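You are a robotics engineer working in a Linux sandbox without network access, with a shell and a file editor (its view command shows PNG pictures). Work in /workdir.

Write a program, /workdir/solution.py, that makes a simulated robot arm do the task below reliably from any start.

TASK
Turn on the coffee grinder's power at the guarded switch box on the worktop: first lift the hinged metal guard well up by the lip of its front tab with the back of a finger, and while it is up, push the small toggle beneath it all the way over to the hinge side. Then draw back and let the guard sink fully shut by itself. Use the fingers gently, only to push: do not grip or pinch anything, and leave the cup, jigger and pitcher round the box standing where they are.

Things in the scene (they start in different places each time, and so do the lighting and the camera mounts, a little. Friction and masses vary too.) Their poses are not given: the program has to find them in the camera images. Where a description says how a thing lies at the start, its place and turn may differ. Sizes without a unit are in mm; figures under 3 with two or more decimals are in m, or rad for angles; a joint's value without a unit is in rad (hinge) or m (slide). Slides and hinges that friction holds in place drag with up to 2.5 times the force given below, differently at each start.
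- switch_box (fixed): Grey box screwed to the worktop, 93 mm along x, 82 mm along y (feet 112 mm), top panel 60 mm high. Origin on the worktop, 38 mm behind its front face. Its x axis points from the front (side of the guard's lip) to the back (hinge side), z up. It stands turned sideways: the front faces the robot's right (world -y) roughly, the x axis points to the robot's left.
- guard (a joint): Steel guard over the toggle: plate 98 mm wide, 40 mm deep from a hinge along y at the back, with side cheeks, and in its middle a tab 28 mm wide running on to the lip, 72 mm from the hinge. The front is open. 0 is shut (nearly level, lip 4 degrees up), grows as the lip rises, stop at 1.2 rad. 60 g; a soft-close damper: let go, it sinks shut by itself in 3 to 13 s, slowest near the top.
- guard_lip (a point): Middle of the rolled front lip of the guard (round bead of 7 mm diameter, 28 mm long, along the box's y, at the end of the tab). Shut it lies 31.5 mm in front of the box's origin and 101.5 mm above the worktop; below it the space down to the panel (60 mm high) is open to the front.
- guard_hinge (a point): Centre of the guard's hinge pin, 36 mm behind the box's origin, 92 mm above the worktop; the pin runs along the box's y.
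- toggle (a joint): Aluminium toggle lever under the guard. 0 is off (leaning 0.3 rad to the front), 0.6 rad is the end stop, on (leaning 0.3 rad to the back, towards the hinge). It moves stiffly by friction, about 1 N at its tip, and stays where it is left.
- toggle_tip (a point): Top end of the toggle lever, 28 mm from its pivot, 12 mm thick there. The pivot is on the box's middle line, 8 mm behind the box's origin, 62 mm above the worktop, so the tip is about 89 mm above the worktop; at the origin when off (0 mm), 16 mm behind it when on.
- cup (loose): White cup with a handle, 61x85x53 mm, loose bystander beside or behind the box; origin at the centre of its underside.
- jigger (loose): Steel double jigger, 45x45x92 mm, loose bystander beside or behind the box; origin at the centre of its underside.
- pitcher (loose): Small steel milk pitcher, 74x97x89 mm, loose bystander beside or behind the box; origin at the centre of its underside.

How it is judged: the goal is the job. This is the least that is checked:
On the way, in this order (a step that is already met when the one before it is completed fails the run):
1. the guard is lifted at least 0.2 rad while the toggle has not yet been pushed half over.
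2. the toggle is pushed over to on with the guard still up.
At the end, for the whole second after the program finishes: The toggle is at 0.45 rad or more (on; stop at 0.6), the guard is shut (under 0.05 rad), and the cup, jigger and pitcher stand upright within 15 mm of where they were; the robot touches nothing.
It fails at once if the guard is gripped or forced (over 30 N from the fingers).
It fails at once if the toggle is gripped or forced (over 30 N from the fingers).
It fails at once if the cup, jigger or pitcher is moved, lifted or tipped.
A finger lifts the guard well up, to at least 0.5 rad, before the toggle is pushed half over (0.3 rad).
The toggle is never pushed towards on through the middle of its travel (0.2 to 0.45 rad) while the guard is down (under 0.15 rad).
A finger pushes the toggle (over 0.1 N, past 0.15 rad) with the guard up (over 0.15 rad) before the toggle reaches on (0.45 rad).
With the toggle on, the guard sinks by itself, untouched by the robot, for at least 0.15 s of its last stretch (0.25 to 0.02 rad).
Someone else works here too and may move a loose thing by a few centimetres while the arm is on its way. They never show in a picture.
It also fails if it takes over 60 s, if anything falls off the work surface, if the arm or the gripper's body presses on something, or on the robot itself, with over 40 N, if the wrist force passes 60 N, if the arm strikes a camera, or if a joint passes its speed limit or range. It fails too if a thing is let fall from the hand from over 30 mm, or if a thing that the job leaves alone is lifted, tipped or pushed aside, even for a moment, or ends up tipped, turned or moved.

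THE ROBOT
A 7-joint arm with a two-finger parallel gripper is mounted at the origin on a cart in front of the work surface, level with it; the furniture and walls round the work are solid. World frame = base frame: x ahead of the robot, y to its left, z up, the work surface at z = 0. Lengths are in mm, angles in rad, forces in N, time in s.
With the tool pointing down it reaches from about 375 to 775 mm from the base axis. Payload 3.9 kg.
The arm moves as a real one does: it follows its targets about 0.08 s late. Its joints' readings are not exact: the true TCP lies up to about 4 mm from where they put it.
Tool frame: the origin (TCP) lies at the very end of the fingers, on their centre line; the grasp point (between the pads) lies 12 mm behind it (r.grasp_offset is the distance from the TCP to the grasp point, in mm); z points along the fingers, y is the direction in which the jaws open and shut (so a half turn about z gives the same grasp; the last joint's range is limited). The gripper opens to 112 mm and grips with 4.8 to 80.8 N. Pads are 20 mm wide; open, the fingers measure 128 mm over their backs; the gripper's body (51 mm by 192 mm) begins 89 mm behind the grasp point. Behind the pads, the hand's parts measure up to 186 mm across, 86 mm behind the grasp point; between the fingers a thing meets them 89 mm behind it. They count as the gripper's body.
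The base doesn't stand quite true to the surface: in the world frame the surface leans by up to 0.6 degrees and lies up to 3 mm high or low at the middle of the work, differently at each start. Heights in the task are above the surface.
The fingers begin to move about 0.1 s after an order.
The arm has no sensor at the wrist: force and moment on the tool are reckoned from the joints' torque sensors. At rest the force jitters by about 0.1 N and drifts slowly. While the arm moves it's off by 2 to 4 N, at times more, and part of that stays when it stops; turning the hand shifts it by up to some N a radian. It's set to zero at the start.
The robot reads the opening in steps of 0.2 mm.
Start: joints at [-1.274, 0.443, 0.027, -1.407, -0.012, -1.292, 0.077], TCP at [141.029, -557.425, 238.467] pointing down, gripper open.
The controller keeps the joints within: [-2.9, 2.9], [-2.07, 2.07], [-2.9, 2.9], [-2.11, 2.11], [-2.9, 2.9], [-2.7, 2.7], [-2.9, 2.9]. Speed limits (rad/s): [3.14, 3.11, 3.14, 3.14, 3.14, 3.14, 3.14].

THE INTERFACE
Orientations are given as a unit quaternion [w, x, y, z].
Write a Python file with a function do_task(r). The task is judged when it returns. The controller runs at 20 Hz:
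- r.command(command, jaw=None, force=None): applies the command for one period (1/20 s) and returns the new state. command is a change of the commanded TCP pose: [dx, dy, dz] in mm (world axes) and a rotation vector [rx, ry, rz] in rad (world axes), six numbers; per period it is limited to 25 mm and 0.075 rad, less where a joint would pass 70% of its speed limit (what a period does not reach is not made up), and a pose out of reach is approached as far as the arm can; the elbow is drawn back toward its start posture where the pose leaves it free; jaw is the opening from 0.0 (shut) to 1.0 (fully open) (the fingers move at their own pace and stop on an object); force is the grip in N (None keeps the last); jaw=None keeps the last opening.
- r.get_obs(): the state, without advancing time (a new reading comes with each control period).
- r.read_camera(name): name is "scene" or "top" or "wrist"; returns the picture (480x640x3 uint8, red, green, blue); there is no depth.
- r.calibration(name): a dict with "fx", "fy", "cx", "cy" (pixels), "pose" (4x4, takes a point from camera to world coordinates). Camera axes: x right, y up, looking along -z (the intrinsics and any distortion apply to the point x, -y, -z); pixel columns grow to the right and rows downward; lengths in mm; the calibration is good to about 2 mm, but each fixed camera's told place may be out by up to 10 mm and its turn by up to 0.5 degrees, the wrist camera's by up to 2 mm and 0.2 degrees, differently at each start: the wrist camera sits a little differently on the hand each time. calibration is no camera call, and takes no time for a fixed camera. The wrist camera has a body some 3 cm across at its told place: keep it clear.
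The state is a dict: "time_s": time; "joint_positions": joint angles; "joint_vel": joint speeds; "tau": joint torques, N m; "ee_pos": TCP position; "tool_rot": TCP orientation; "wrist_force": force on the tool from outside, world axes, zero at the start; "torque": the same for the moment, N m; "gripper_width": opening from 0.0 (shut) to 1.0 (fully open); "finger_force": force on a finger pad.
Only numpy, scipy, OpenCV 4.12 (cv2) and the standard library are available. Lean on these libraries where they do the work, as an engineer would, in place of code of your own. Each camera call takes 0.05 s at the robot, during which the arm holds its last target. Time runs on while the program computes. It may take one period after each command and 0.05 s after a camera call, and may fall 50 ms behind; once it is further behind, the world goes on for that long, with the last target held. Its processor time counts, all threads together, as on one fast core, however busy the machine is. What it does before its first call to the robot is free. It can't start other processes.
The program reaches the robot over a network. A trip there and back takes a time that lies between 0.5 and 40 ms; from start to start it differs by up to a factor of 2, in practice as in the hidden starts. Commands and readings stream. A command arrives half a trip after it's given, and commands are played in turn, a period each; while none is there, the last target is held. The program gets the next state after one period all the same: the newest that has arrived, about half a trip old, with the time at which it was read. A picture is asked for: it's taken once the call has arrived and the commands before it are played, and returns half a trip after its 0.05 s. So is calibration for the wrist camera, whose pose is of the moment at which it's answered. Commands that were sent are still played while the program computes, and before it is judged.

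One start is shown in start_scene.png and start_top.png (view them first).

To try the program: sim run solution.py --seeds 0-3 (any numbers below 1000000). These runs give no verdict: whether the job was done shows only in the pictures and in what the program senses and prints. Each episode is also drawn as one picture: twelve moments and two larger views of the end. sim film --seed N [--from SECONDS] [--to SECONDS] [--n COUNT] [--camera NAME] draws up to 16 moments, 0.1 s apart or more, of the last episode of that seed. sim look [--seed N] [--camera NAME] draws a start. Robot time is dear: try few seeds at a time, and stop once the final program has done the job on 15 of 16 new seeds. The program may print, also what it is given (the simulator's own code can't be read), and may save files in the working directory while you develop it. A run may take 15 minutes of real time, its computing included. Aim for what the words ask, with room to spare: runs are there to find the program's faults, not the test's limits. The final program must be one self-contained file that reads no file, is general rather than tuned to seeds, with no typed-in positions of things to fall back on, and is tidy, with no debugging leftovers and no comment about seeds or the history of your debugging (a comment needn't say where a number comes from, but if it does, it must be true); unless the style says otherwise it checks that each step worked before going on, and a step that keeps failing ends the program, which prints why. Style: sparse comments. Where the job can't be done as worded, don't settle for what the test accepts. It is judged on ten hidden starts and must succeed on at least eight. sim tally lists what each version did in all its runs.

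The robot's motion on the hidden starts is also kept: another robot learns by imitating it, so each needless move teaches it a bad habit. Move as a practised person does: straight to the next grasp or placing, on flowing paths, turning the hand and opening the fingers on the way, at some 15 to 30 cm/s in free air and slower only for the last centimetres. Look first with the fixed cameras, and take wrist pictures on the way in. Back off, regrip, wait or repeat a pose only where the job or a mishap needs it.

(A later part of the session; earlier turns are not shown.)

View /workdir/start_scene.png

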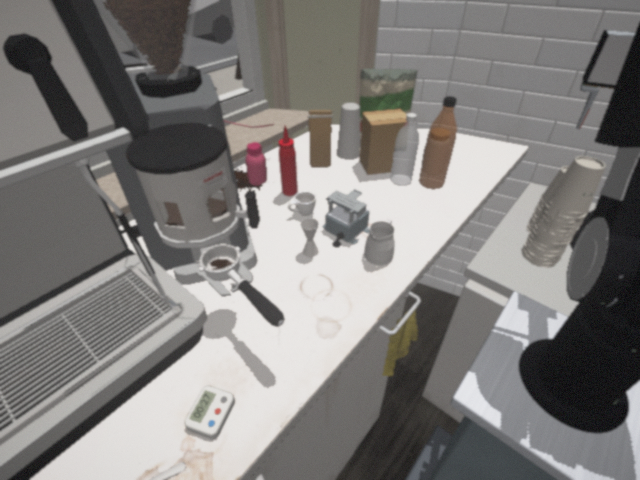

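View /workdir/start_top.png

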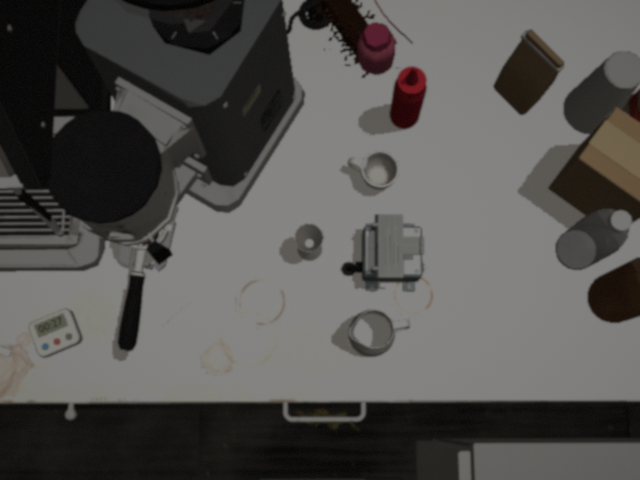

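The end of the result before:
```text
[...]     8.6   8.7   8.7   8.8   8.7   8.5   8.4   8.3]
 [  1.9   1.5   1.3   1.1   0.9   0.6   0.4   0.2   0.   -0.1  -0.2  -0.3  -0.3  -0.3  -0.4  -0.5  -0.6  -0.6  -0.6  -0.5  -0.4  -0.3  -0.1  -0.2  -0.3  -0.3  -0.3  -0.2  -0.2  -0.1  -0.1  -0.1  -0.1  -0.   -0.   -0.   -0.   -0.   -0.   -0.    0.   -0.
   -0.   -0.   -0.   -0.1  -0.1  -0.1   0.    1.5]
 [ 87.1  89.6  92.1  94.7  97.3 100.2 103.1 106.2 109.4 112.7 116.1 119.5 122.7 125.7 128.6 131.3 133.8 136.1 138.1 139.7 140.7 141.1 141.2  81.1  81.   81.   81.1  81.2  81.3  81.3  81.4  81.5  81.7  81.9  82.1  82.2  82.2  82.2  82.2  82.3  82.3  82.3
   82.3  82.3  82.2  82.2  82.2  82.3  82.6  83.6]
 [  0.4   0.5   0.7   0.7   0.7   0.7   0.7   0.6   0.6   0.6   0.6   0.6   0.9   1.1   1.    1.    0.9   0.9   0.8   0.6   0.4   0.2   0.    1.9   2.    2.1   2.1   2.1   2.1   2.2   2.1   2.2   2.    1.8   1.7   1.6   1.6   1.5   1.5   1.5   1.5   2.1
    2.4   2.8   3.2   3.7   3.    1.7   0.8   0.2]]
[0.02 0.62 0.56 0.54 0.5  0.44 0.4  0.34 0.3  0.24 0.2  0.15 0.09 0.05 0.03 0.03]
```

```bash
cd /workdir; cat solution.py; md5sum solution.py; sim run solution.py --seeds 200-207 | grep -v drawn
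```

```text
"""Lift the switch guard with the back of a finger, push the toggle on, let the guard sink shut.

Box frame: x from front to back, z up, mm. A box pose is (x, y, z, yaw) in the world.
"""
import cv2
import numpy as np
from scipy.interpolate import CubicSpline
from scipy.optimize import least_squares
from scipy.spatial.transform import Rotation

cv2.setNumThreads(1)

DT = 0.05
HINGE = np.array([36.0, 0.0, 92.0])
LIP = np.array([-31.5, 0.0, 101.5])
LIP_RADIUS = 3.5

# The shut fingers point at the box's front, pitched down, one above the other.
PITCH = np.radians(55)
ALONG = np.array([np.cos(PITCH), 0.0, -np.sin(PITCH)])
BACK = np.array([np.sin(PITCH), 0.0, np.cos(PITCH)])
HAND = np.column_stack([(0, -1, 0), -BACK, ALONG])
TIP_EDGE = 8.0 * BACK
LOOK = np.array([-74.0, 0.0, 124.0])
LIFT = 1.0

# Where the fingertip's upper edge meets the toggle when off and when at its stop.
PUSH_HEIGHT = 82.0
OFF_X, ON_X = -5.0, 7.0

# Limits on the finger force reading, N.
TOUCH, STOP_RISE, TOO_HARD = 0.03, 1.0, 6.0
ATTEMPTS = 3


class Failure(Exception):
    pass


def mirrored(edges):
    edges = np.array(edges, float)
    return np.concatenate([edges, edges * (1, -1, 1)])


def sample(edges, spacing):
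    """Points along the edges, each paired with one 1 mm further on: shape (n, 2, 3)."""
    pairs = []
    for a, b in np.array(edges, float):
        length = np.linalg.norm(b - a)
        for s in np.linspace(1.5, length - 1.5, int(length / spacing) + 1):
            pairs.append([a + (b - a) * s / length, a + (b - a) * (s + 1) / length])
    return np.array(pairs)


# Edge models. The top camera sees the feet at +y, the wrist camera those at -y.
GUARD_EDGES = mirrored([
    [(35, 0, 97), (35, 49, 97)], [(35, 49, 97), (-4.5, 49, 99.5)],
    [(-4.5, 49, 99.5), (-4.5, 14, 99.5)], [(-4.5, 14, 99.5), (-31, 14, 102)],
    [(-34, 14, 100.5), (-34, 0, 100.5)]])
PANEL_EDGES = mirrored([
    [(52, 0, 60), (52, 35, 60)], [(-36, 16, 60), (-36, 36, 60)], [(-33, 38, 60), (-6, 38, 60)]])
FOOT_EDGES = np.array([[(x0, y0, 2), (x1, y1, 2)] for a, b in ((28.5, 49.5), (-32, -11))
                       for x0, y0, x1, y1 in ((a, 44, a, 56), (a, 56, b, 56), (b, 44, b, 56))])
GLAND = np.array([76.0, 21.0, 10.0])
BODY_EDGES = [*(FOOT_EDGES * (1, -1, 1)),
              [(-36, -36, 60), (-36, -8, 60)], [(-33, -38, 60), (20, -38, 60)],
              [(-16, 38, 60), (8, 38, 60)]]


def turn(yaw):
    return Rotation.from_euler("z", yaw).as_matrix()


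def to_world(box, points):
    return np.asarray(points) @ turn(box[3]).T + box[:3]


def to_box(box, points):
    return (points - box[:3]) @ turn(box[3])


def swing(points, angle):
    """Where points of the shut guard are once it is lifted by angle."""
    return (points - HINGE) @ Rotation.from_euler("y", angle).as_matrix().T + HINGE


def project(cam, points):
    q = (points - cam["pose"][:3, 3]) @ cam["pose"][:3, :3]
    return np.stack([cam["cx"] - cam["fx"] * q[..., 0] / q[..., 2],
                     cam["cy"] + cam["fy"] * q[..., 1] / q[..., 2]], -1)


def lookup(image, pixels):
    return cv2.remap(image, pixels.astype(np.float32), None, cv2.INTER_LINEAR,
                     borderMode=cv2.BORDER_REPLICATE)


def edge_field(image, floor, blur):
    """Gradient direction as (cos, sin) of twice its angle, fading out where contrast is under floor."""
    gx, gy = cv2.Sobel(image, -1, 1, 0, scale=0.125), cv2.Sobel(image, -1, 0, 1, scale=0.125)
    weight = 1 / (gx * gx + gy * gy + floor ** 2)
    return cv2.GaussianBlur(cv2.merge([(gx * gx - gy * gy) * weight, 2 * gx * gy * weight]), None, blur)


def find_box(image, cam):
    """Rough box pose and its match score, from plan views of the top picture."""
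    step, margin = 2.0, 48
    xs, ys = np.arange(330, 830, step), np.arange(-330, 250, step)
    gray = cv2.cvtColor(image, cv2.COLOR_RGB2GRAY).astype(np.float32)
    gray /= np.percentile(gray, 75)

    def plan(z):
        return lookup(gray, project(cam, np.stack(np.broadcast_arrays(xs, ys[:, None], z), -1)))

    def shifted(layer, point):
        j, i = np.round(point[:2] / step).astype(int) + margin
        return layer[i:i + len(ys) - 2 * margin, j:j + len(xs) - 2 * margin]

    layers = [(sample(edges, 5), edge_field(plan(edges[..., 2].mean()), 0.03, 0.8))
              for edges in (GUARD_EDGES, PANEL_EDGES, FOOT_EDGES)]
    dark = cv2.GaussianBlur((plan(GLAND[2]) < 0.25).astype(np.float32), None, 2.5)
    count = sum(len(pairs) for pairs, _ in layers)
    matches = []
    for yaw in np.radians(np.arange(42, 139, 3)):
        rot = turn(yaw)
        score = 0.15 * count * shifted(dark, rot @ GLAND)
        for pairs, field in layers:
            across = field @ np.float32([np.cos(2 * yaw), np.sin(2 * yaw)])
            for a, b in pairs:
                score += (1 if abs(b - a)[1] > 0.5 else -1) * shifted(across, rot @ a)
        _, best, _, (j, i) = cv2.minMaxLoc(score)
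        matches.append((best / count, xs[j + margin], ys[i + margin], yaw))
    best, x, y, yaw = max(matches)
    return np.array([x, y, 0.0, yaw]), best


class WristView:
    """A wrist picture that edge models are matched against."""

    def __init__(self, image, cam):
        self.cam = cam
        self.log = np.log(image.astype(np.float32) + 25)
        self.field = edge_field(cv2.cvtColor(self.log, cv2.COLOR_RGB2GRAY), 0.015, 0.9)

    def edges(self, pairs):
        pixels = project(self.cam, pairs)
        tangent = pixels[..., 1, :] - pixels[..., 0, :]
        tangent /= np.linalg.norm(tangent, axis=-1, keepdims=True)
        return pixels[..., 0, :], tangent[..., ::-1] * (1, -1)

    def scores(self, candidates):
        pixels, normal = self.edges(candidates)
        field = lookup(self.field, pixels)
        nx, ny = normal[..., 0], normal[..., 1]
        return (field[..., 0] * (nx * nx - ny * ny) + field[..., 1] * 2 * nx * ny).mean(-1)

    def snap(self, pairs, reach):
        """The strongest picture edge within reach pixels of each model point."""
        pixels, normal = self.edges(pairs)
        offsets = np.arange(-reach - 0.5, reach + 0.6, 0.25)
        profile = lookup(self.log, pixels[:, None] + offsets[:, None] * normal[:, None])
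        slope = np.linalg.norm(profile[:, 4:] - profile[:, :-4], axis=-1)
        slope = cv2.GaussianBlur(slope, (7, 1), 1.5)
        peak = slope.argmax(1)
        found = (slope.max(1) > 0.03) & (peak > 0) & (peak < slope.shape[1] - 1)
        return pixels + offsets[peak + 2, None] * normal, normal, found

    def refine_box(self, rough):
        """Box pose, and the share of the model's edges that lie on picture edges."""
        edges = [*GUARD_EDGES, *BODY_EDGES]
        pairs = sample(edges, 6)
        grid = np.arange(-30, 30.1, 1.5)
        shifts = np.stack(np.meshgrid(grid, grid, 0), -1).reshape(-1, 3)
        scores = self.scores(to_world(rough, pairs) + shifts[:, None, None])
        box = rough + np.append(shifts[scores.argmax()], 0)
        pairs = sample(edges, 2.5)
        for reach in (4, 3, 2):
            seen, normal, found = self.snap(to_world(box, pairs), reach)

            def misfit(pose):
                off = ((project(self.cam, to_world(pose, pairs[:, 0])) - seen) * normal).sum(1)
                return np.append(off[found], pose[2] / 4)

            fit = least_squares(misfit, box, loss="cauchy", f_scale=0.6, x_scale=(1, 1, 1, 0.02),
                                ftol=1e-3, max_nfev=12)
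            box = fit.x
        return box, np.sum(abs(fit.fun) < 1) / len(pairs)

    def guard_angle(self, box):
        """The guard's angle, or None where it is not made out (as when seen edge on)."""
        angles = np.append(np.arange(-0.1, 0.2, 0.005), np.arange(0.2, 1.2, 0.02))
        pairs = sample(GUARD_EDGES, 3)
        scores = self.scores(to_world(box, np.array([swing(pairs, a) for a in angles])))
        return angles[scores.argmax()] if scores.max() > 0.52 else None


def look(r):
    # The picture is of the start of the camera call, so the pose asked for just before fits it best.
    cam = r.calibration("wrist")
    return WristView(r.read_camera("wrist"), cam)


def pace(path, speed, accel=700.0):
    """One sample of the path per period, from rest to rest, with the share of the way done."""
    gaps = np.linalg.norm(np.diff(path, axis=0), axis=1)
    s = np.append(0, np.cumsum(gaps))
    v = np.broadcast_to(speed, s.shape).astype(float)
    v[[0, -1]] = 0
    v = np.sqrt((v ** 2 + 2 * accel * abs(s[:, None] - s)).min(1))
    t = np.append(0, np.cumsum(2 * gaps / (v[1:] + v[:-1])))
    done = np.interp(np.arange(-DT, t[-1] + 3 * DT, DT), t, s)
    done = np.convolve(done, np.ones(3) / 3, "valid")
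    return np.column_stack([np.interp(done, s, c) for c in path.T]), done / s[-1]


def bezier(a, b, c, d):
    u = np.linspace(0, 1, 100)[:, None]
    return (1 - u) ** 3 * a + 3 * u * (1 - u) ** 2 * b + 3 * u * u * (1 - u) * c + u ** 3 * d


class Arm:
    def __init__(self, r):
        self.r = r
        self.obs = r.get_obs()
        self.pos = np.array(self.obs["ee_pos"])
        self.rot = Rotation.from_quat(np.roll(self.obs["tool_rot"], -1))

    def step(self, pos, rot):
        change = np.append(pos - self.pos, (rot * self.rot.inv()).as_rotvec())
        self.obs = self.r.command(change, jaw=0.0, force=10.0)
        self.pos, self.rot = pos, rot

    def moving(self, path, speed, rot=None):
        """Move along a world path, turning to rot, and yield the state after each period."""
        start = self.rot
        swivel = np.zeros(3) if rot is None else (rot * start.inv()).as_rotvec()
        for pos, share in zip(*pace(path, speed)):
            self.step(pos, Rotation.from_rotvec(swivel * share) * start)
            yield self.obs

    def move(self, path, speed, rot=None):
        for _ in self.moving(path, speed, rot):
            pass

    def hold(self, seconds):
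        for _ in range(round(seconds / DT)):
            self.step(self.pos, self.rot)


def hand_for(box):
    return Rotation.from_matrix(turn(box[3]) @ HAND)


def locate_box(r):
    for _ in range(ATTEMPTS):
        box, score = find_box(r.read_camera("top"), r.calibration("top"))
        if score > 0.4:
            return box
    raise Failure("the switch box is not to be seen in the top picture")


def approach(arm, box):
    """Arch round the tall bottles and come down in front of the box."""
    goal = to_world(box, LOOK)
    way = (goal - arm.pos) * (1, 1, 0)
    path = bezier(arm.pos, arm.pos + way * (0.2, 0.45, 0) + (0, 0, 60),
                  goal - way * (0.27, 0.05, 0) + (0, 0, 130), goal)
    arm.move(path, np.interp(np.arange(len(path)), (75, 95, 99), (280, 130, 50)), hand_for(box))


def measure_box(arm, rough):
    for _ in range(ATTEMPTS):
        box, share = look(arm.r).refine_box(rough)
        if share > 0.55 and abs(box[2]) < 12:
            print(f"Box at {box[:3].round()} mm, turned {box[3]:.2f} rad; {share:.0%} of its edges match.")
            return box
        arm.hold(0.2)
    raise Failure("the switch box does not match its model in the wrist picture")


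def under_lip(angle):
    """TCP at which the lip of the guard, lifted by angle, rests on the finger's back.

    At first the lip is let slide towards the fingertip; driven up the finger it can wedge.
    """
    depth = np.interp(angle, (0, 0.5), (17.5, 13.5))
    return swing(LIP, angle) + depth * ALONG - (9.5 + LIP_RADIUS) * BACK


def lift_guard(arm, box):
    """Slip under the lip and carry it up its arc; true if the finger felt it near the top."""
    scoop = under_lip(0) + [(-20, 0, 9), (-6.5, 0, -8.5), (-0.5, 0, -7)]
    knots = np.array([to_box(box, arm.pos), *scoop, *[under_lip(a) for a in np.linspace(0, LIFT, 9)]])
    s = np.append(0, np.cumsum(np.linalg.norm(np.diff(knots, axis=0), axis=1)))
    u = np.linspace(0, s[-1], 150)
    path = CubicSpline(s, knots, bc_type="natural")(u)
    speed = np.interp(u, s[:9], (150, 120, 55, 35, 35, 45, 60, 70, 80))
    felt = 0
    for obs in arm.moving(to_world(box, path), speed, hand_for(box)):
        if obs["finger_force"] > TOO_HARD:
            return False
        felt += obs["finger_force"] > TOUCH and to_box(box, obs["ee_pos"])[2] > under_lip(0.7)[2]
    return felt >= 2


def push_toggle(arm, box):
    """Drop in front of the toggle and push; true if it came to a firm stop where on should be."""
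    start = to_box(box, arm.pos)
    front = np.array([OFF_X - 4, 0, PUSH_HEIGHT]) - TIP_EDGE
    end = np.array([ON_X + 9, 0, PUSH_HEIGHT]) - TIP_EDGE
    path = np.vstack([bezier(start, start - (20, 0, 18), front - (20, 0, -3), front),
                      np.linspace(front, end, 51)[1:]])
    speed = np.append(np.interp(np.arange(100), (50, 90), (150, 55)),
                      np.interp(path[100:, 0] + TIP_EDGE[0], (OFF_X, ON_X - 5, ON_X - 3), (50, 22, 7)))
    forces = []
    for obs in arm.moving(to_world(box, path), speed):
        x, _, z = to_box(box, obs["ee_pos"]) + TIP_EDGE
        force = obs["finger_force"]
        if z < PUSH_HEIGHT + 4 and force > TOUCH:
            forces.append(force)
            if x > ON_X - 3.5 and force > min(np.median(forces) + STOP_RISE, TOO_HARD):
                print(f"Toggle at its stop at {obs['time_s']:.1f} s: fingertip at x = {x:.1f} mm, {force:.1f} N.")
                return True
        if force > TOO_HARD:
            return False
    return False


def draw_back(arm, box):
    # Starting from the measured place, not the target, unloads the finger at once.
    start = to_box(box, arm.obs["ee_pos"])
    arm.move(to_world(box, bezier(start, start - 15 * ALONG - (15, 0, 0), LOOK + (25, 0, -12), LOOK)), 160)


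def await_shut(arm, box):
    """Watch the guard until it is down and has stopped moving."""
    deadline = arm.obs["time_s"] + 16
    angles = []
    while arm.obs["time_s"] < deadline:
        arm.hold(0.15)
        view = look(arm.r)
        refit, share = view.refine_box(box)
        angle = view.guard_angle(refit if share > 0.7 else box)
        angles = [] if angle is None else angles[-2:] + [angle]
        if len(angles) == 3 and max(angles) < 0.1 and np.ptp(angles) < 0.018:
            return
    raise Failure("the guard was not seen to sink shut")


def switch_on(r):
    box = locate_box(r)
    arm = Arm(r)
    approach(arm, box)
    for _ in range(ATTEMPTS):
        box = measure_box(arm, box)
        if not lift_guard(arm, box):
            trouble = "the finger did not carry the guard up"
        elif not push_toggle(arm, box):
            trouble = "the toggle was not felt to reach its stop"
        else:
            trouble = None
        draw_back(arm, box)
        await_shut(arm, box)
        if trouble is None:
            return
        print(f"Attempt failed: {trouble}.")
    raise Failure(f"{trouble} (tried {ATTEMPTS} times)")


def do_task(r):
    try:
        switch_on(r)
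        print("Toggle on, guard shut.")
    except Failure as why:
        print("Stopped:", why)
4dae30b0a07a10f5aff0f10e23f1ef90  solution.py
seed 200: ran (15.02 s, 0.08 s of it while the program computed)
  peaks (forces smoothed over 0.04 s; joint_speed as a share of its limit): {'wrist_N': 6.24, 'joint_speed': 0.15}
  printed:
    Box at [563. -66.  -1.] mm, turned 1.58 rad; 87% of its edges match.
    Toggle at its stop at 7.5 s: fingertip at x = 6.1 mm, 2.6 N.
    Toggle on, guard shut.
seed 201: ran (16.22 s, 0.09 s of it while the program computed)
  peaks (forces smoothed over 0.04 s; joint_speed as a share of its limit): {'wrist_N': 5.01, 'joint_speed': 0.15}
  printed:
    Box at [581. -29.  -5.] mm, turned 1.59 rad; 87% of its edges match.
    Toggle at its stop at 7.7 s: fingertip at x = 6.7 mm, 2.0 N.
    Toggle on, guard shut.
seed 202: ran (13.28 s, 0.09 s of it while the program computed)
  peaks (forces smoothed over 0.04 s; joint_speed as a share of its limit): {'wrist_N': 5.68, 'joint_speed': 0.14}
  printed:
    Box at [ 518. -110.   -4.] mm, turned 1.49 rad; 78% of its edges match.
    Toggle at its stop at 7.4 s: fingertip at x = 7.1 mm, 2.2 N.
    Toggle on, guard shut.
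seed 203: ran (14.09 s, 0.07 s of it while the program computed)
  peaks (forces smoothed over 0.04 s; joint_speed as a share of its limit): {'wrist_N': 10.73, 'joint_speed': 0.16}
  printed:
    Box at [491. 106.  -3.] mm, turned 1.22 rad; 77% of its edges match.
    Toggle at its stop at 7.6 s: fingertip at x = 6.5 mm, 3.4 N.
    Toggle on, guard shut.
seed 204: ran (14.52 s, 0.1 s of it while the program computed)
  peaks (forces smoothed over 0.04 s; joint_speed as a share of its limit): {'wrist_N': 8.74, 'joint_speed': 0.13}
  printed:
    Box at [498. -44.  -1.] mm, turned 0.96 rad; 68% of its edges match.
    Toggle at its stop at 7.1 s: fingertip at x = 7.2 mm, 4.2 N.
    Toggle on, guard shut.
seed 205: ran (14.02 s, 0.09 s of it while the program computed)
  peaks (forces smoothed over 0.04 s; joint_speed as a share of its limit): {'wrist_N': 5.86, 'joint_speed': 0.13}
  printed:
    Box at [ 532. -147.   -1.] mm, turned 1.26 rad; 75% of its edges match.
    Toggle at its stop at 7.3 s: fingertip at x = 7.9 mm, 2.4 N.
    Toggle on, guard shut.
seed 206: ran (16.39 s, 0.08 s of it while the program computed)
  peaks (forces smoothed over 0.04 s; joint_speed as a share of its limit): {'wrist_N': 10.1, 'joint_speed': 0.13}
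  printed:
    Box at [577. -60.  -5.] mm, turned 1.17 rad; 85% of its edges match.
    Toggle at its stop at 7.3 s: fingertip at x = 6.6 mm, 4.0 N.
    Toggle on, guard shut.
seed 207: ran (15.02 s, 0.08 s of it while the program computed)
  peaks (forces smoothed over 0.04 s; joint_speed as a share of its limit): {'wrist_N': 6.72, 'joint_speed': 0.15}
  printed:
    Box at [563. -81.   1.] mm, turned 1.67 rad; 73% of its edges match.
    Toggle at its stop at 7.4 s: fingertip at x = 6.0 mm, 2.8 N.
    Toggle on, guard shut.
8 run
```

```bash
cd /workdir; mkdir -p lk; time (for s in $(seq 300 379); do f=$(sim look --seed $s --camera top | awk '{print $2}'); mv $f lk/$s.png; done); cat > t12.py <<'E'
from solution import *
import pickle,glob
D=pickle.load(open('d/s_0.pkl','rb'));cam=D['top'][1]
def feat(i):
    g=cv2.cvtColor(i,cv2.COLOR_RGB2GRAY).astype(np.float32);return (i[...,0].astype(np.float32)-i[...,2])/(g+20)
T=feat(D['top'][0])[50:130,385:440]
out={}
for f in sorted(glob.glob('lk/*.png')):
    im=cv2.imread(f)[...,::-1].copy()
    _,v,_,(j,i)=cv2.minMaxLoc(cv2.matchTemplate(feat(im)[:190,330:500],T,cv2.TM_CCOEFF_NORMED))
    c=dict(cam);c['cx']+=j+330-385;c['cy']+=i-50
    b,s=find_box(im,c);b[:2]+=(-9.5,2.5);out[int(f[3:6])]=b
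    print(f[3:6],b[:2],int(np.degrees(b[3])),round(s,2),end=' | ')
pickle.dump(out,open('d/boxes.pkl','wb'))
E
python3 t12.py
```

```text
300 [470.5 -79.5] 45 0.51 | 301 [572.5  14.5] 99 0.58 | 302 [640.5 -59.5] 96 0.54 | 303 [542.5 -53.5] 75 0.62 | 304 [512.5 -29.5] 105 0.45 | 305 [498.5   4.5] 69 0.62 | 306 [528.5 -93.5] 72 0.49 | 307 [604.5 -73.5] 102 0.46 | 308 [520.5 -33.5] 69 0.66 | 309 [612.5 -99.5] 108 0.65 | 310 [518.5  -1.5] 78 0.62 | 311 [516.5 -57.5] 69 0.63 | 312 [518.5 -67.5] 51 0.65 | 313 [570.5  -5.5] 99 0.64 | 314 [598.5 -93.5] 87 0.49 | 315 [526.5 -21.5] 45 0.52 | 316 [530.5   4.5] 114 0.65 | 317 [580.5 -55.5] 105 0.48 | 318 [534.5 -17.5] 87 0.44 | 319 [556.5 -41.5] 63 0.71 | 320 [512.5   2.5] 111 0.6 | 321 [528.5 -23.5] 111 0.59 | 322 [532.5 -75.5] 54 0.5 | 323 [590.5 -59.5] 111 0.59 | 324 [604.5 -49.5] 59 0.58 | 325 [562.5 -73.5] 69 0.55 | 326 [538.5  30.5] 96 0.64 | 327 [ 504.5 -131.5] 75 0.57 | 328 [564.5 -47.5] 111 0.64 | 329 [568.5 -73.5] 90 0.54 | 330 [600.5 -17.5] 87 0.61 | 331 [556.5  -3.5] 78 0.65 | 332 [522.5  32.5] 99 0.5 | 333 [522.5  68.5] 63 0.54 | 334 [580.5 -11.5] 99 0.48 | 335 [534.5  62.5] 75 0.66 | 336 [480.5 -45.5] 59 0.66 | 337 [590.5 -59.5] 93 0.52 | 338 [528.5 -19.5] 96 0.52 | 339 [572.5   4.5] 75 0.5 | 340 [530.5 -19.5] 105 0.47 | 341 [ 556.5 -115.5] 114 0.48 | 342 [518.5 -25.5] 69 0.64 | 343 [ 630.5 -113.5] 57 0.61 | 344 [522.5  44.5] 78 0.63 | 345 [478.5 -55.5] 51 0.62 | 346 [502.5 -11.5] 75 0.57 | 347 [574.5  16.5] 87 0.67 | 348 [570.5  24.5] 87 0.71 | 349 [600.5 -19.5] 105 0.6 | 350 [598.5 -95.5] 84 0.64 | 351 [594.5 -57.5] 96 0.46 | 352 [584.5 -81.5] 105 0.47 | 353 [ 574.5 -119.5] 81 0.61 | 354 [610.5 -81.5] 90 0.52 | 355 [512.5 -73.5] 87 0.49 | 356 [534.5  24.5] 93 0.67 | 357 [ 528.5 -139.5] 75 0.54 | 358 [658.5 -65.5] 96 0.53 | 359 [550.5 -49.5] 78 0.66 | 360 [594.5  84.5] 87 0.56 | 361 [474.5 -53.5] 54 0.57 | 362 [516.5  -9.5] 75 0.58 | 363 [542.5 -93.5] 69 0.63 | 364 [586.5 -65.5] 81 0.6 | 365 [516.5  62.5] 81 0.56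 | 366 [498.5   2.5] 66 0.61 | 367 [616.5  -3.5] 102 0.48 | 368 [570.5 -19.5] 93 0.61 | 369 [542.5   2.5] 84 0.55 | 370 [528.5   8.5] 84 0.49 | 371 [508.5  38.5] 59 0.59 | 372 [566.5 -55.5] 84 0.58 | 373 [554.5  48.5] 99 0.49 | 374 [520.5 -41.5] 105 0.6 | 375 [510.5  52.5] 69 0.7 | 376 [508.5 -59.5] 75 0.53 | 377 [514.5  46.5] 66 0.69 | 378 [ 526.5 -149.5] 72 0.48 | 379 [526.5 -79.5] 111 0.43 | 

real	2m56.010s
user	0m2.324s
sys	0m0.721s
```

```bash
cd /workdir; sed -i 's/np.arange(42, 139, 3)/np.arange(27, 139, 3)/' solution.py; cat > t13.py <<'E'
import re,pickle,glob
src=open('solution.py').read().replace("        _, best, _, (j, i) = cv2.minMaxLoc(score)","        ALL.append(score/count)\n        _, best, _, (j, i) = cv2.minMaxLoc(score)")
ALL=[];exec(src)
D=pickle.load(open('d/s_0.pkl','rb'));cam=D['top'][1];R=[]
for f in sorted(glob.glob('lk/*.png')):
    im=cv2.imread(f)[...,::-1].copy();ALL.clear()
    b,s=find_box(im,cam);A=np.array(ALL);k,i,j=np.unravel_index(A.argmax(),A.shape)
    A[max(k-3,0):k+4,max(i-5,0):i+6,max(j-5,0):j+6]=0
    c=project(cam,to_world(b,[8,0,60])).astype(int)
    a=cv2.convertScaleAbs(cv2.resize(im[c[1]-60:c[1]+60,c[0]-60:c[0]+60],None,fx=3,fy=3,interpolation=cv2.INTER_CUBIC),alpha=1.5)
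    for p in project(cam,to_world(b,sample([*GUARD_EDGES,*FOOT_EDGES],6)[:,0])):cv2.circle(a,tuple(int(x) for x in (p-c+60.5)*3),1,(0,255,0),-1)
    cv2.putText(a,f[3:6],(5,20),0,.6,(255,0,0),2)
    R.append((s-A.max(),s,A.max(),f[3:6],int(np.degrees(b[3])),a[...,::-1]))
R.sort(key=lambda r:r[0]);print([(round(r[1],2),round(float(r[2]),2),r[3]) for r in R[:15]],max(r[2] for r in R),min(r[4] for r in R))
cv2.imwrite('d/a.png',np.vstack([np.hstack([r[5] for r in R[k:k+5]]) for k in (0,5,10)]))
E
python3 t13.py
cat > t14.py <<'E'
from solution import *
import pickle
class R:
    def get_obs(s):return {'ee_pos':np.array([141,-557,238.]),'tool_rot':np.array([0,.789,-.614,0])}
    def command(s,c,**k):
        s.T.append((s.a.pos,s.a.rot));return {'ee_pos':s.a.pos,'finger_force':0}
pts=np.array([[x,y,z] for x in(-26,0,26) for y in np.linspace(-96,96,9) for z in np.linspace(-98,-207,8)]+[[0,0,0],[0,0,-50],[88,0,-190],[73,0,-175],[73,-15,-180]]+[[65*np.cos(a),65*np.sin(a),-300] for a in np.arange(0,6.3,.5)])
obs={'brown':(494,-452,38,265),'clear':(577,-400,35,215),'red':(809,-125,24,212),'card':(700,-420,65,180),'bag':(830,-320,45,175)}
res=[]
for n,b in pickle.load(open('d/boxes.pkl','rb')).items():
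      r=R();r.T=[];a=r.a=Arm(r);approach(a,b);n1=len(r.T);lift_guard(a,b)
      row=[]
      for T in (r.T[:n1+1],r.T[n1+8:]):
        W=np.vstack([q.apply(pts)+p for p,q in T])
        row.append(min((int(np.hypot(np.maximum(np.hypot(W[:,0]-o[0],W[:,1]-o[1])-o[2],0),np.maximum(W[:,2]-o[3],0)).min()),k) for k,o in obs.items()))
      res.append((min(row)[0],n,b[:2],int(np.degrees(b[3])),row))
for r in sorted(res,key=lambda r:r[0])[:12]:print(*r)
E
python3 t14.py
```

View /workdir/d/a.png

```text
[(0.44, 0.33, '318'), (0.51, 0.38, '370'), (0.47, 0.32, '351'), (0.54, 0.39, '360'), (0.51, 0.36, '338'), (0.47, 0.31, '306'), (0.53, 0.37, '358'), (0.53, 0.36, '337'), (0.52, 0.35, '315'), (0.5, 0.32, '339'), (0.48, 0.3, '332'), (0.6, 0.42, '301'), (0.55, 0.36, '365'), (0.49, 0.31, '304'), (0.52, 0.33, '373')] 0.41903442 45
0 353 [ 574.5 -119.5] 81 [(0, 'clear'), (0, 'clear')]
6 357 [ 528.5 -139.5] 75 [(6, 'brown'), (23, 'brown')]
7 378 [ 526.5 -149.5] 72 [(7, 'brown'), (19, 'brown')]
13 350 [598.5 -95.5] 84 [(13, 'clear'), (18, 'clear')]
14 314 [598.5 -93.5] 87 [(14, 'clear'), (19, 'clear')]
17 341 [ 556.5 -115.5] 114 [(17, 'clear'), (29, 'card')]
24 327 [ 504.5 -131.5] 75 [(24, 'brown'), (34, 'brown')]
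24 354 [610.5 -81.5] 90 [(24, 'clear'), (31, 'clear')]
25 309 [612.5 -99.5] 108 [(30, 'card'), (25, 'card')]
31 329 [568.5 -73.5] 90 [(31, 'clear'), (39, 'clear')]
35 379 [526.5 -79.5] 111 [(35, 'clear'), (41, 'clear')]
36 364 [586.5 -65.5] 81 [(36, 'clear'), (45, 'clear')]
```

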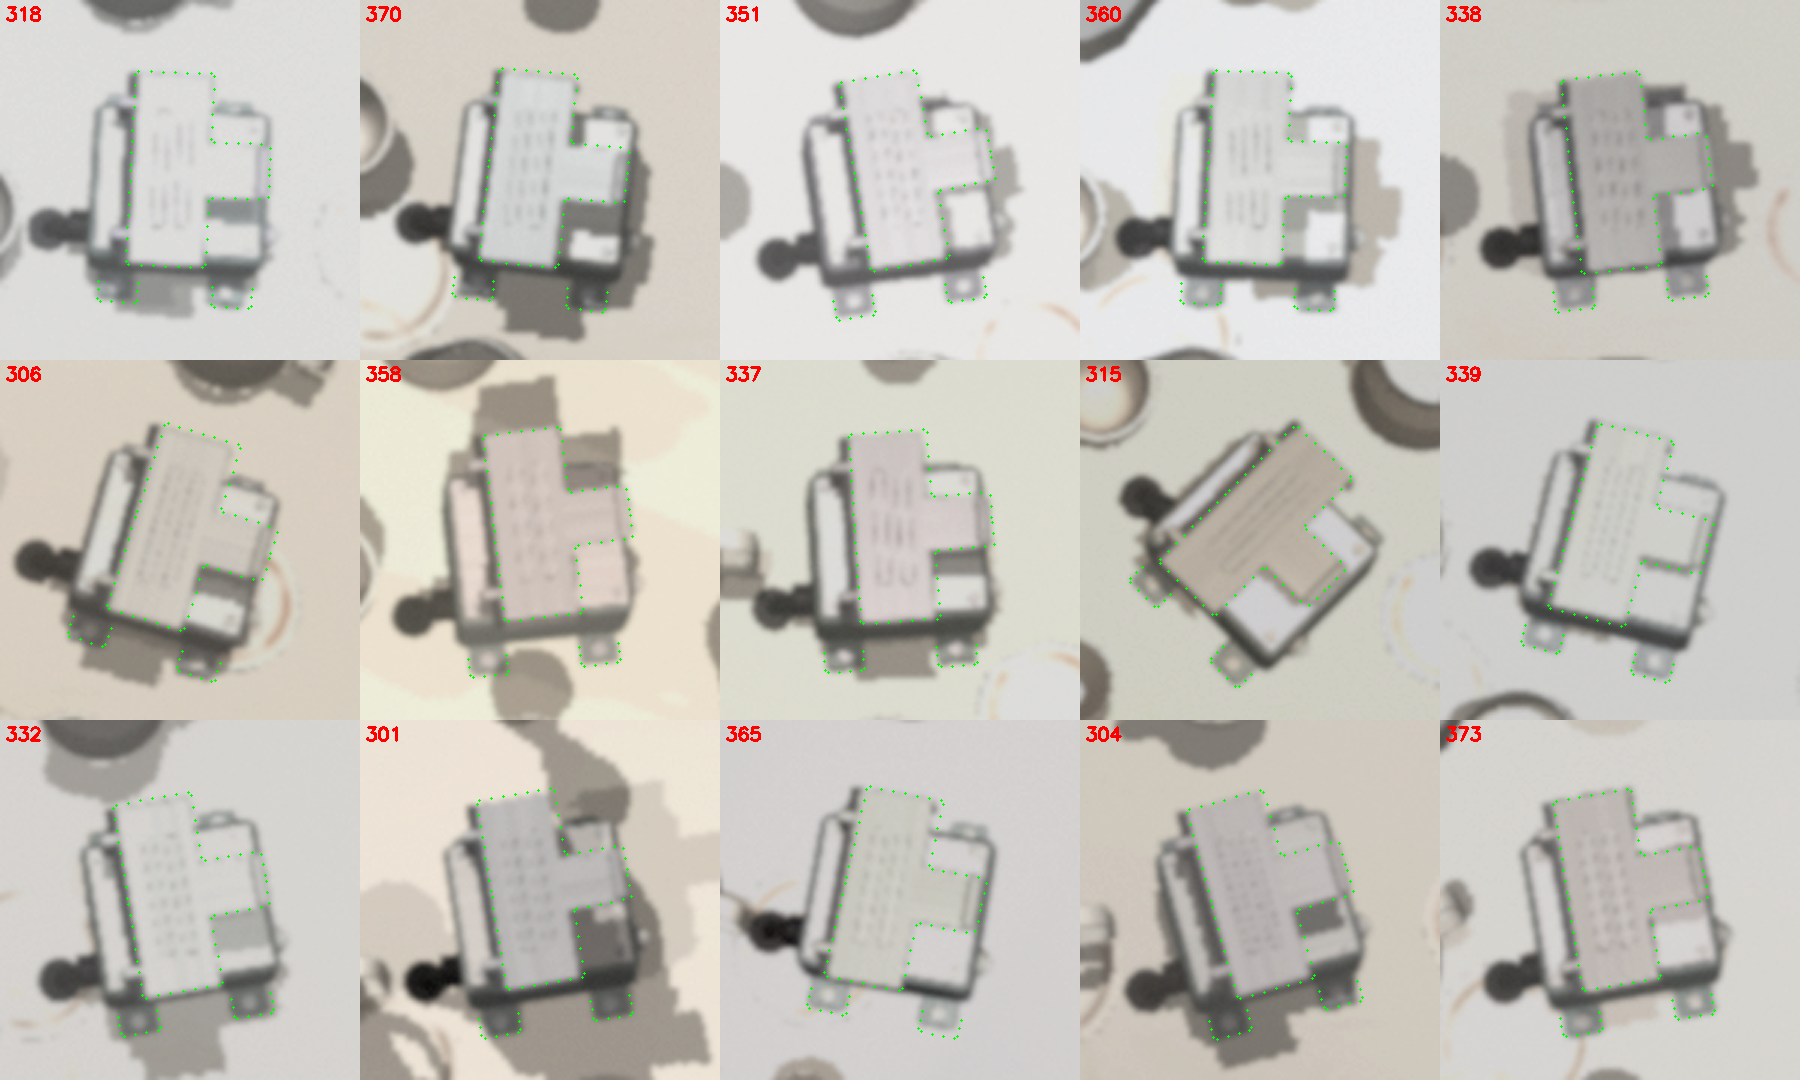

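```bash
cd /workdir; python3 - <<'E'
s=open('solution.py').read()
a="cv2.GaussianBlur((plan(GLAND[2]) < 0.25).astype(np.float32), None, 2.5)"
assert a in s
s=s.replace(a,"cv2.GaussianBlur(np.clip((0.55 - plan(GLAND[2])) / 0.2, 0, 1), None, 2.5)").replace("if score > 0.4:","if score > 0.38:")
s=s.replace("    # The picture is of the start of the camera call, so the pose asked for just before fits it best.\n","    # The pose asked for just before the picture is the nearest to it in time.\n")
open('solution.py','w').write(s)
E
sed -i 's/,max(r\[2\] for r in R)/,min(r[1] for r in R),max(r[2] for r in R)/' t13.py; python3 t13.py;  cat solution.py wrap.txt > dev.py; sim run dev.py --seeds 353,378,300,318 | grep -v drawn
```

```text
[(0.53, 0.39, '318'), (0.56, 0.38, '351'), (0.6, 0.41, '332'), (0.64, 0.46, '373'), (0.61, 0.43, '301'), (0.6, 0.41, '334'), (0.56, 0.37, '300'), (0.58, 0.39, '317'), (0.57, 0.37, '340'), (0.61, 0.41, '379'), (0.58, 0.37, '365'), (0.59, 0.38, '306'), (0.59, 0.37, '352'), (0.61, 0.4, '370'), (0.61, 0.4, '343')] 0.5304648179274339 0.45541582 45
seed 353: ran (13.56 s, 0.2 s of it while the program computed)
  peaks (forces smoothed over 0.04 s; joint_speed as a share of its limit): {'wrist_N': 6.23, 'joint_speed': 0.14}
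  printed:
    Box at [ 569. -114.   -2.] mm, turned 1.39 rad; 81% of its edges match.
    Toggle at its stop at 7.5 s: fingertip at x = 7.5 mm, 2.6 N.
    Toggle on, guard shut.
    rec 11
seed 378: ran (17.27 s, 0.36 s of it while the program computed)
  peaks (forces smoothed over 0.04 s; joint_speed as a share of its limit): {'wrist_N': 6.61, 'joint_speed': 0.13}
  printed:
    Box at [ 524. -140.   -6.] mm, turned 1.23 rad; 69% of its edges match.
    Toggle at its stop at 7.3 s: fingertip at x = 7.8 mm, 3.0 N.
    Toggle on, guard shut.
    rec 14
seed 300: ran (16.72 s, 0.16 s of it while the program computed)
  peaks (forces smoothed over 0.04 s; joint_speed as a share of its limit): {'wrist_N': 13.95, 'joint_speed': 0.15}
  printed:
    Box at [466. -83.  -4.] mm, turned 0.86 rad; 86% of its edges match.
    Toggle at its stop at 7.5 s: fingertip at x = 8.3 mm, 4.4 N.
    Toggle on, guard shut.
    rec 13
seed 318: ran (14.05 s, 0.16 s of it while the program computed)
  peaks (forces smoothed over 0.04 s; joint_speed as a share of its limit): {'wrist_N': 5.5, 'joint_speed': 0.14}
  printed:
    Box at [527. -16.  -3.] mm, turned 1.53 rad; 83% of its edges match.
    Toggle at its stop at 7.7 s: fingertip at x = 7.5 mm, 2.2 N.
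    Toggle on, guard shut.
    rec 12
4 run
```

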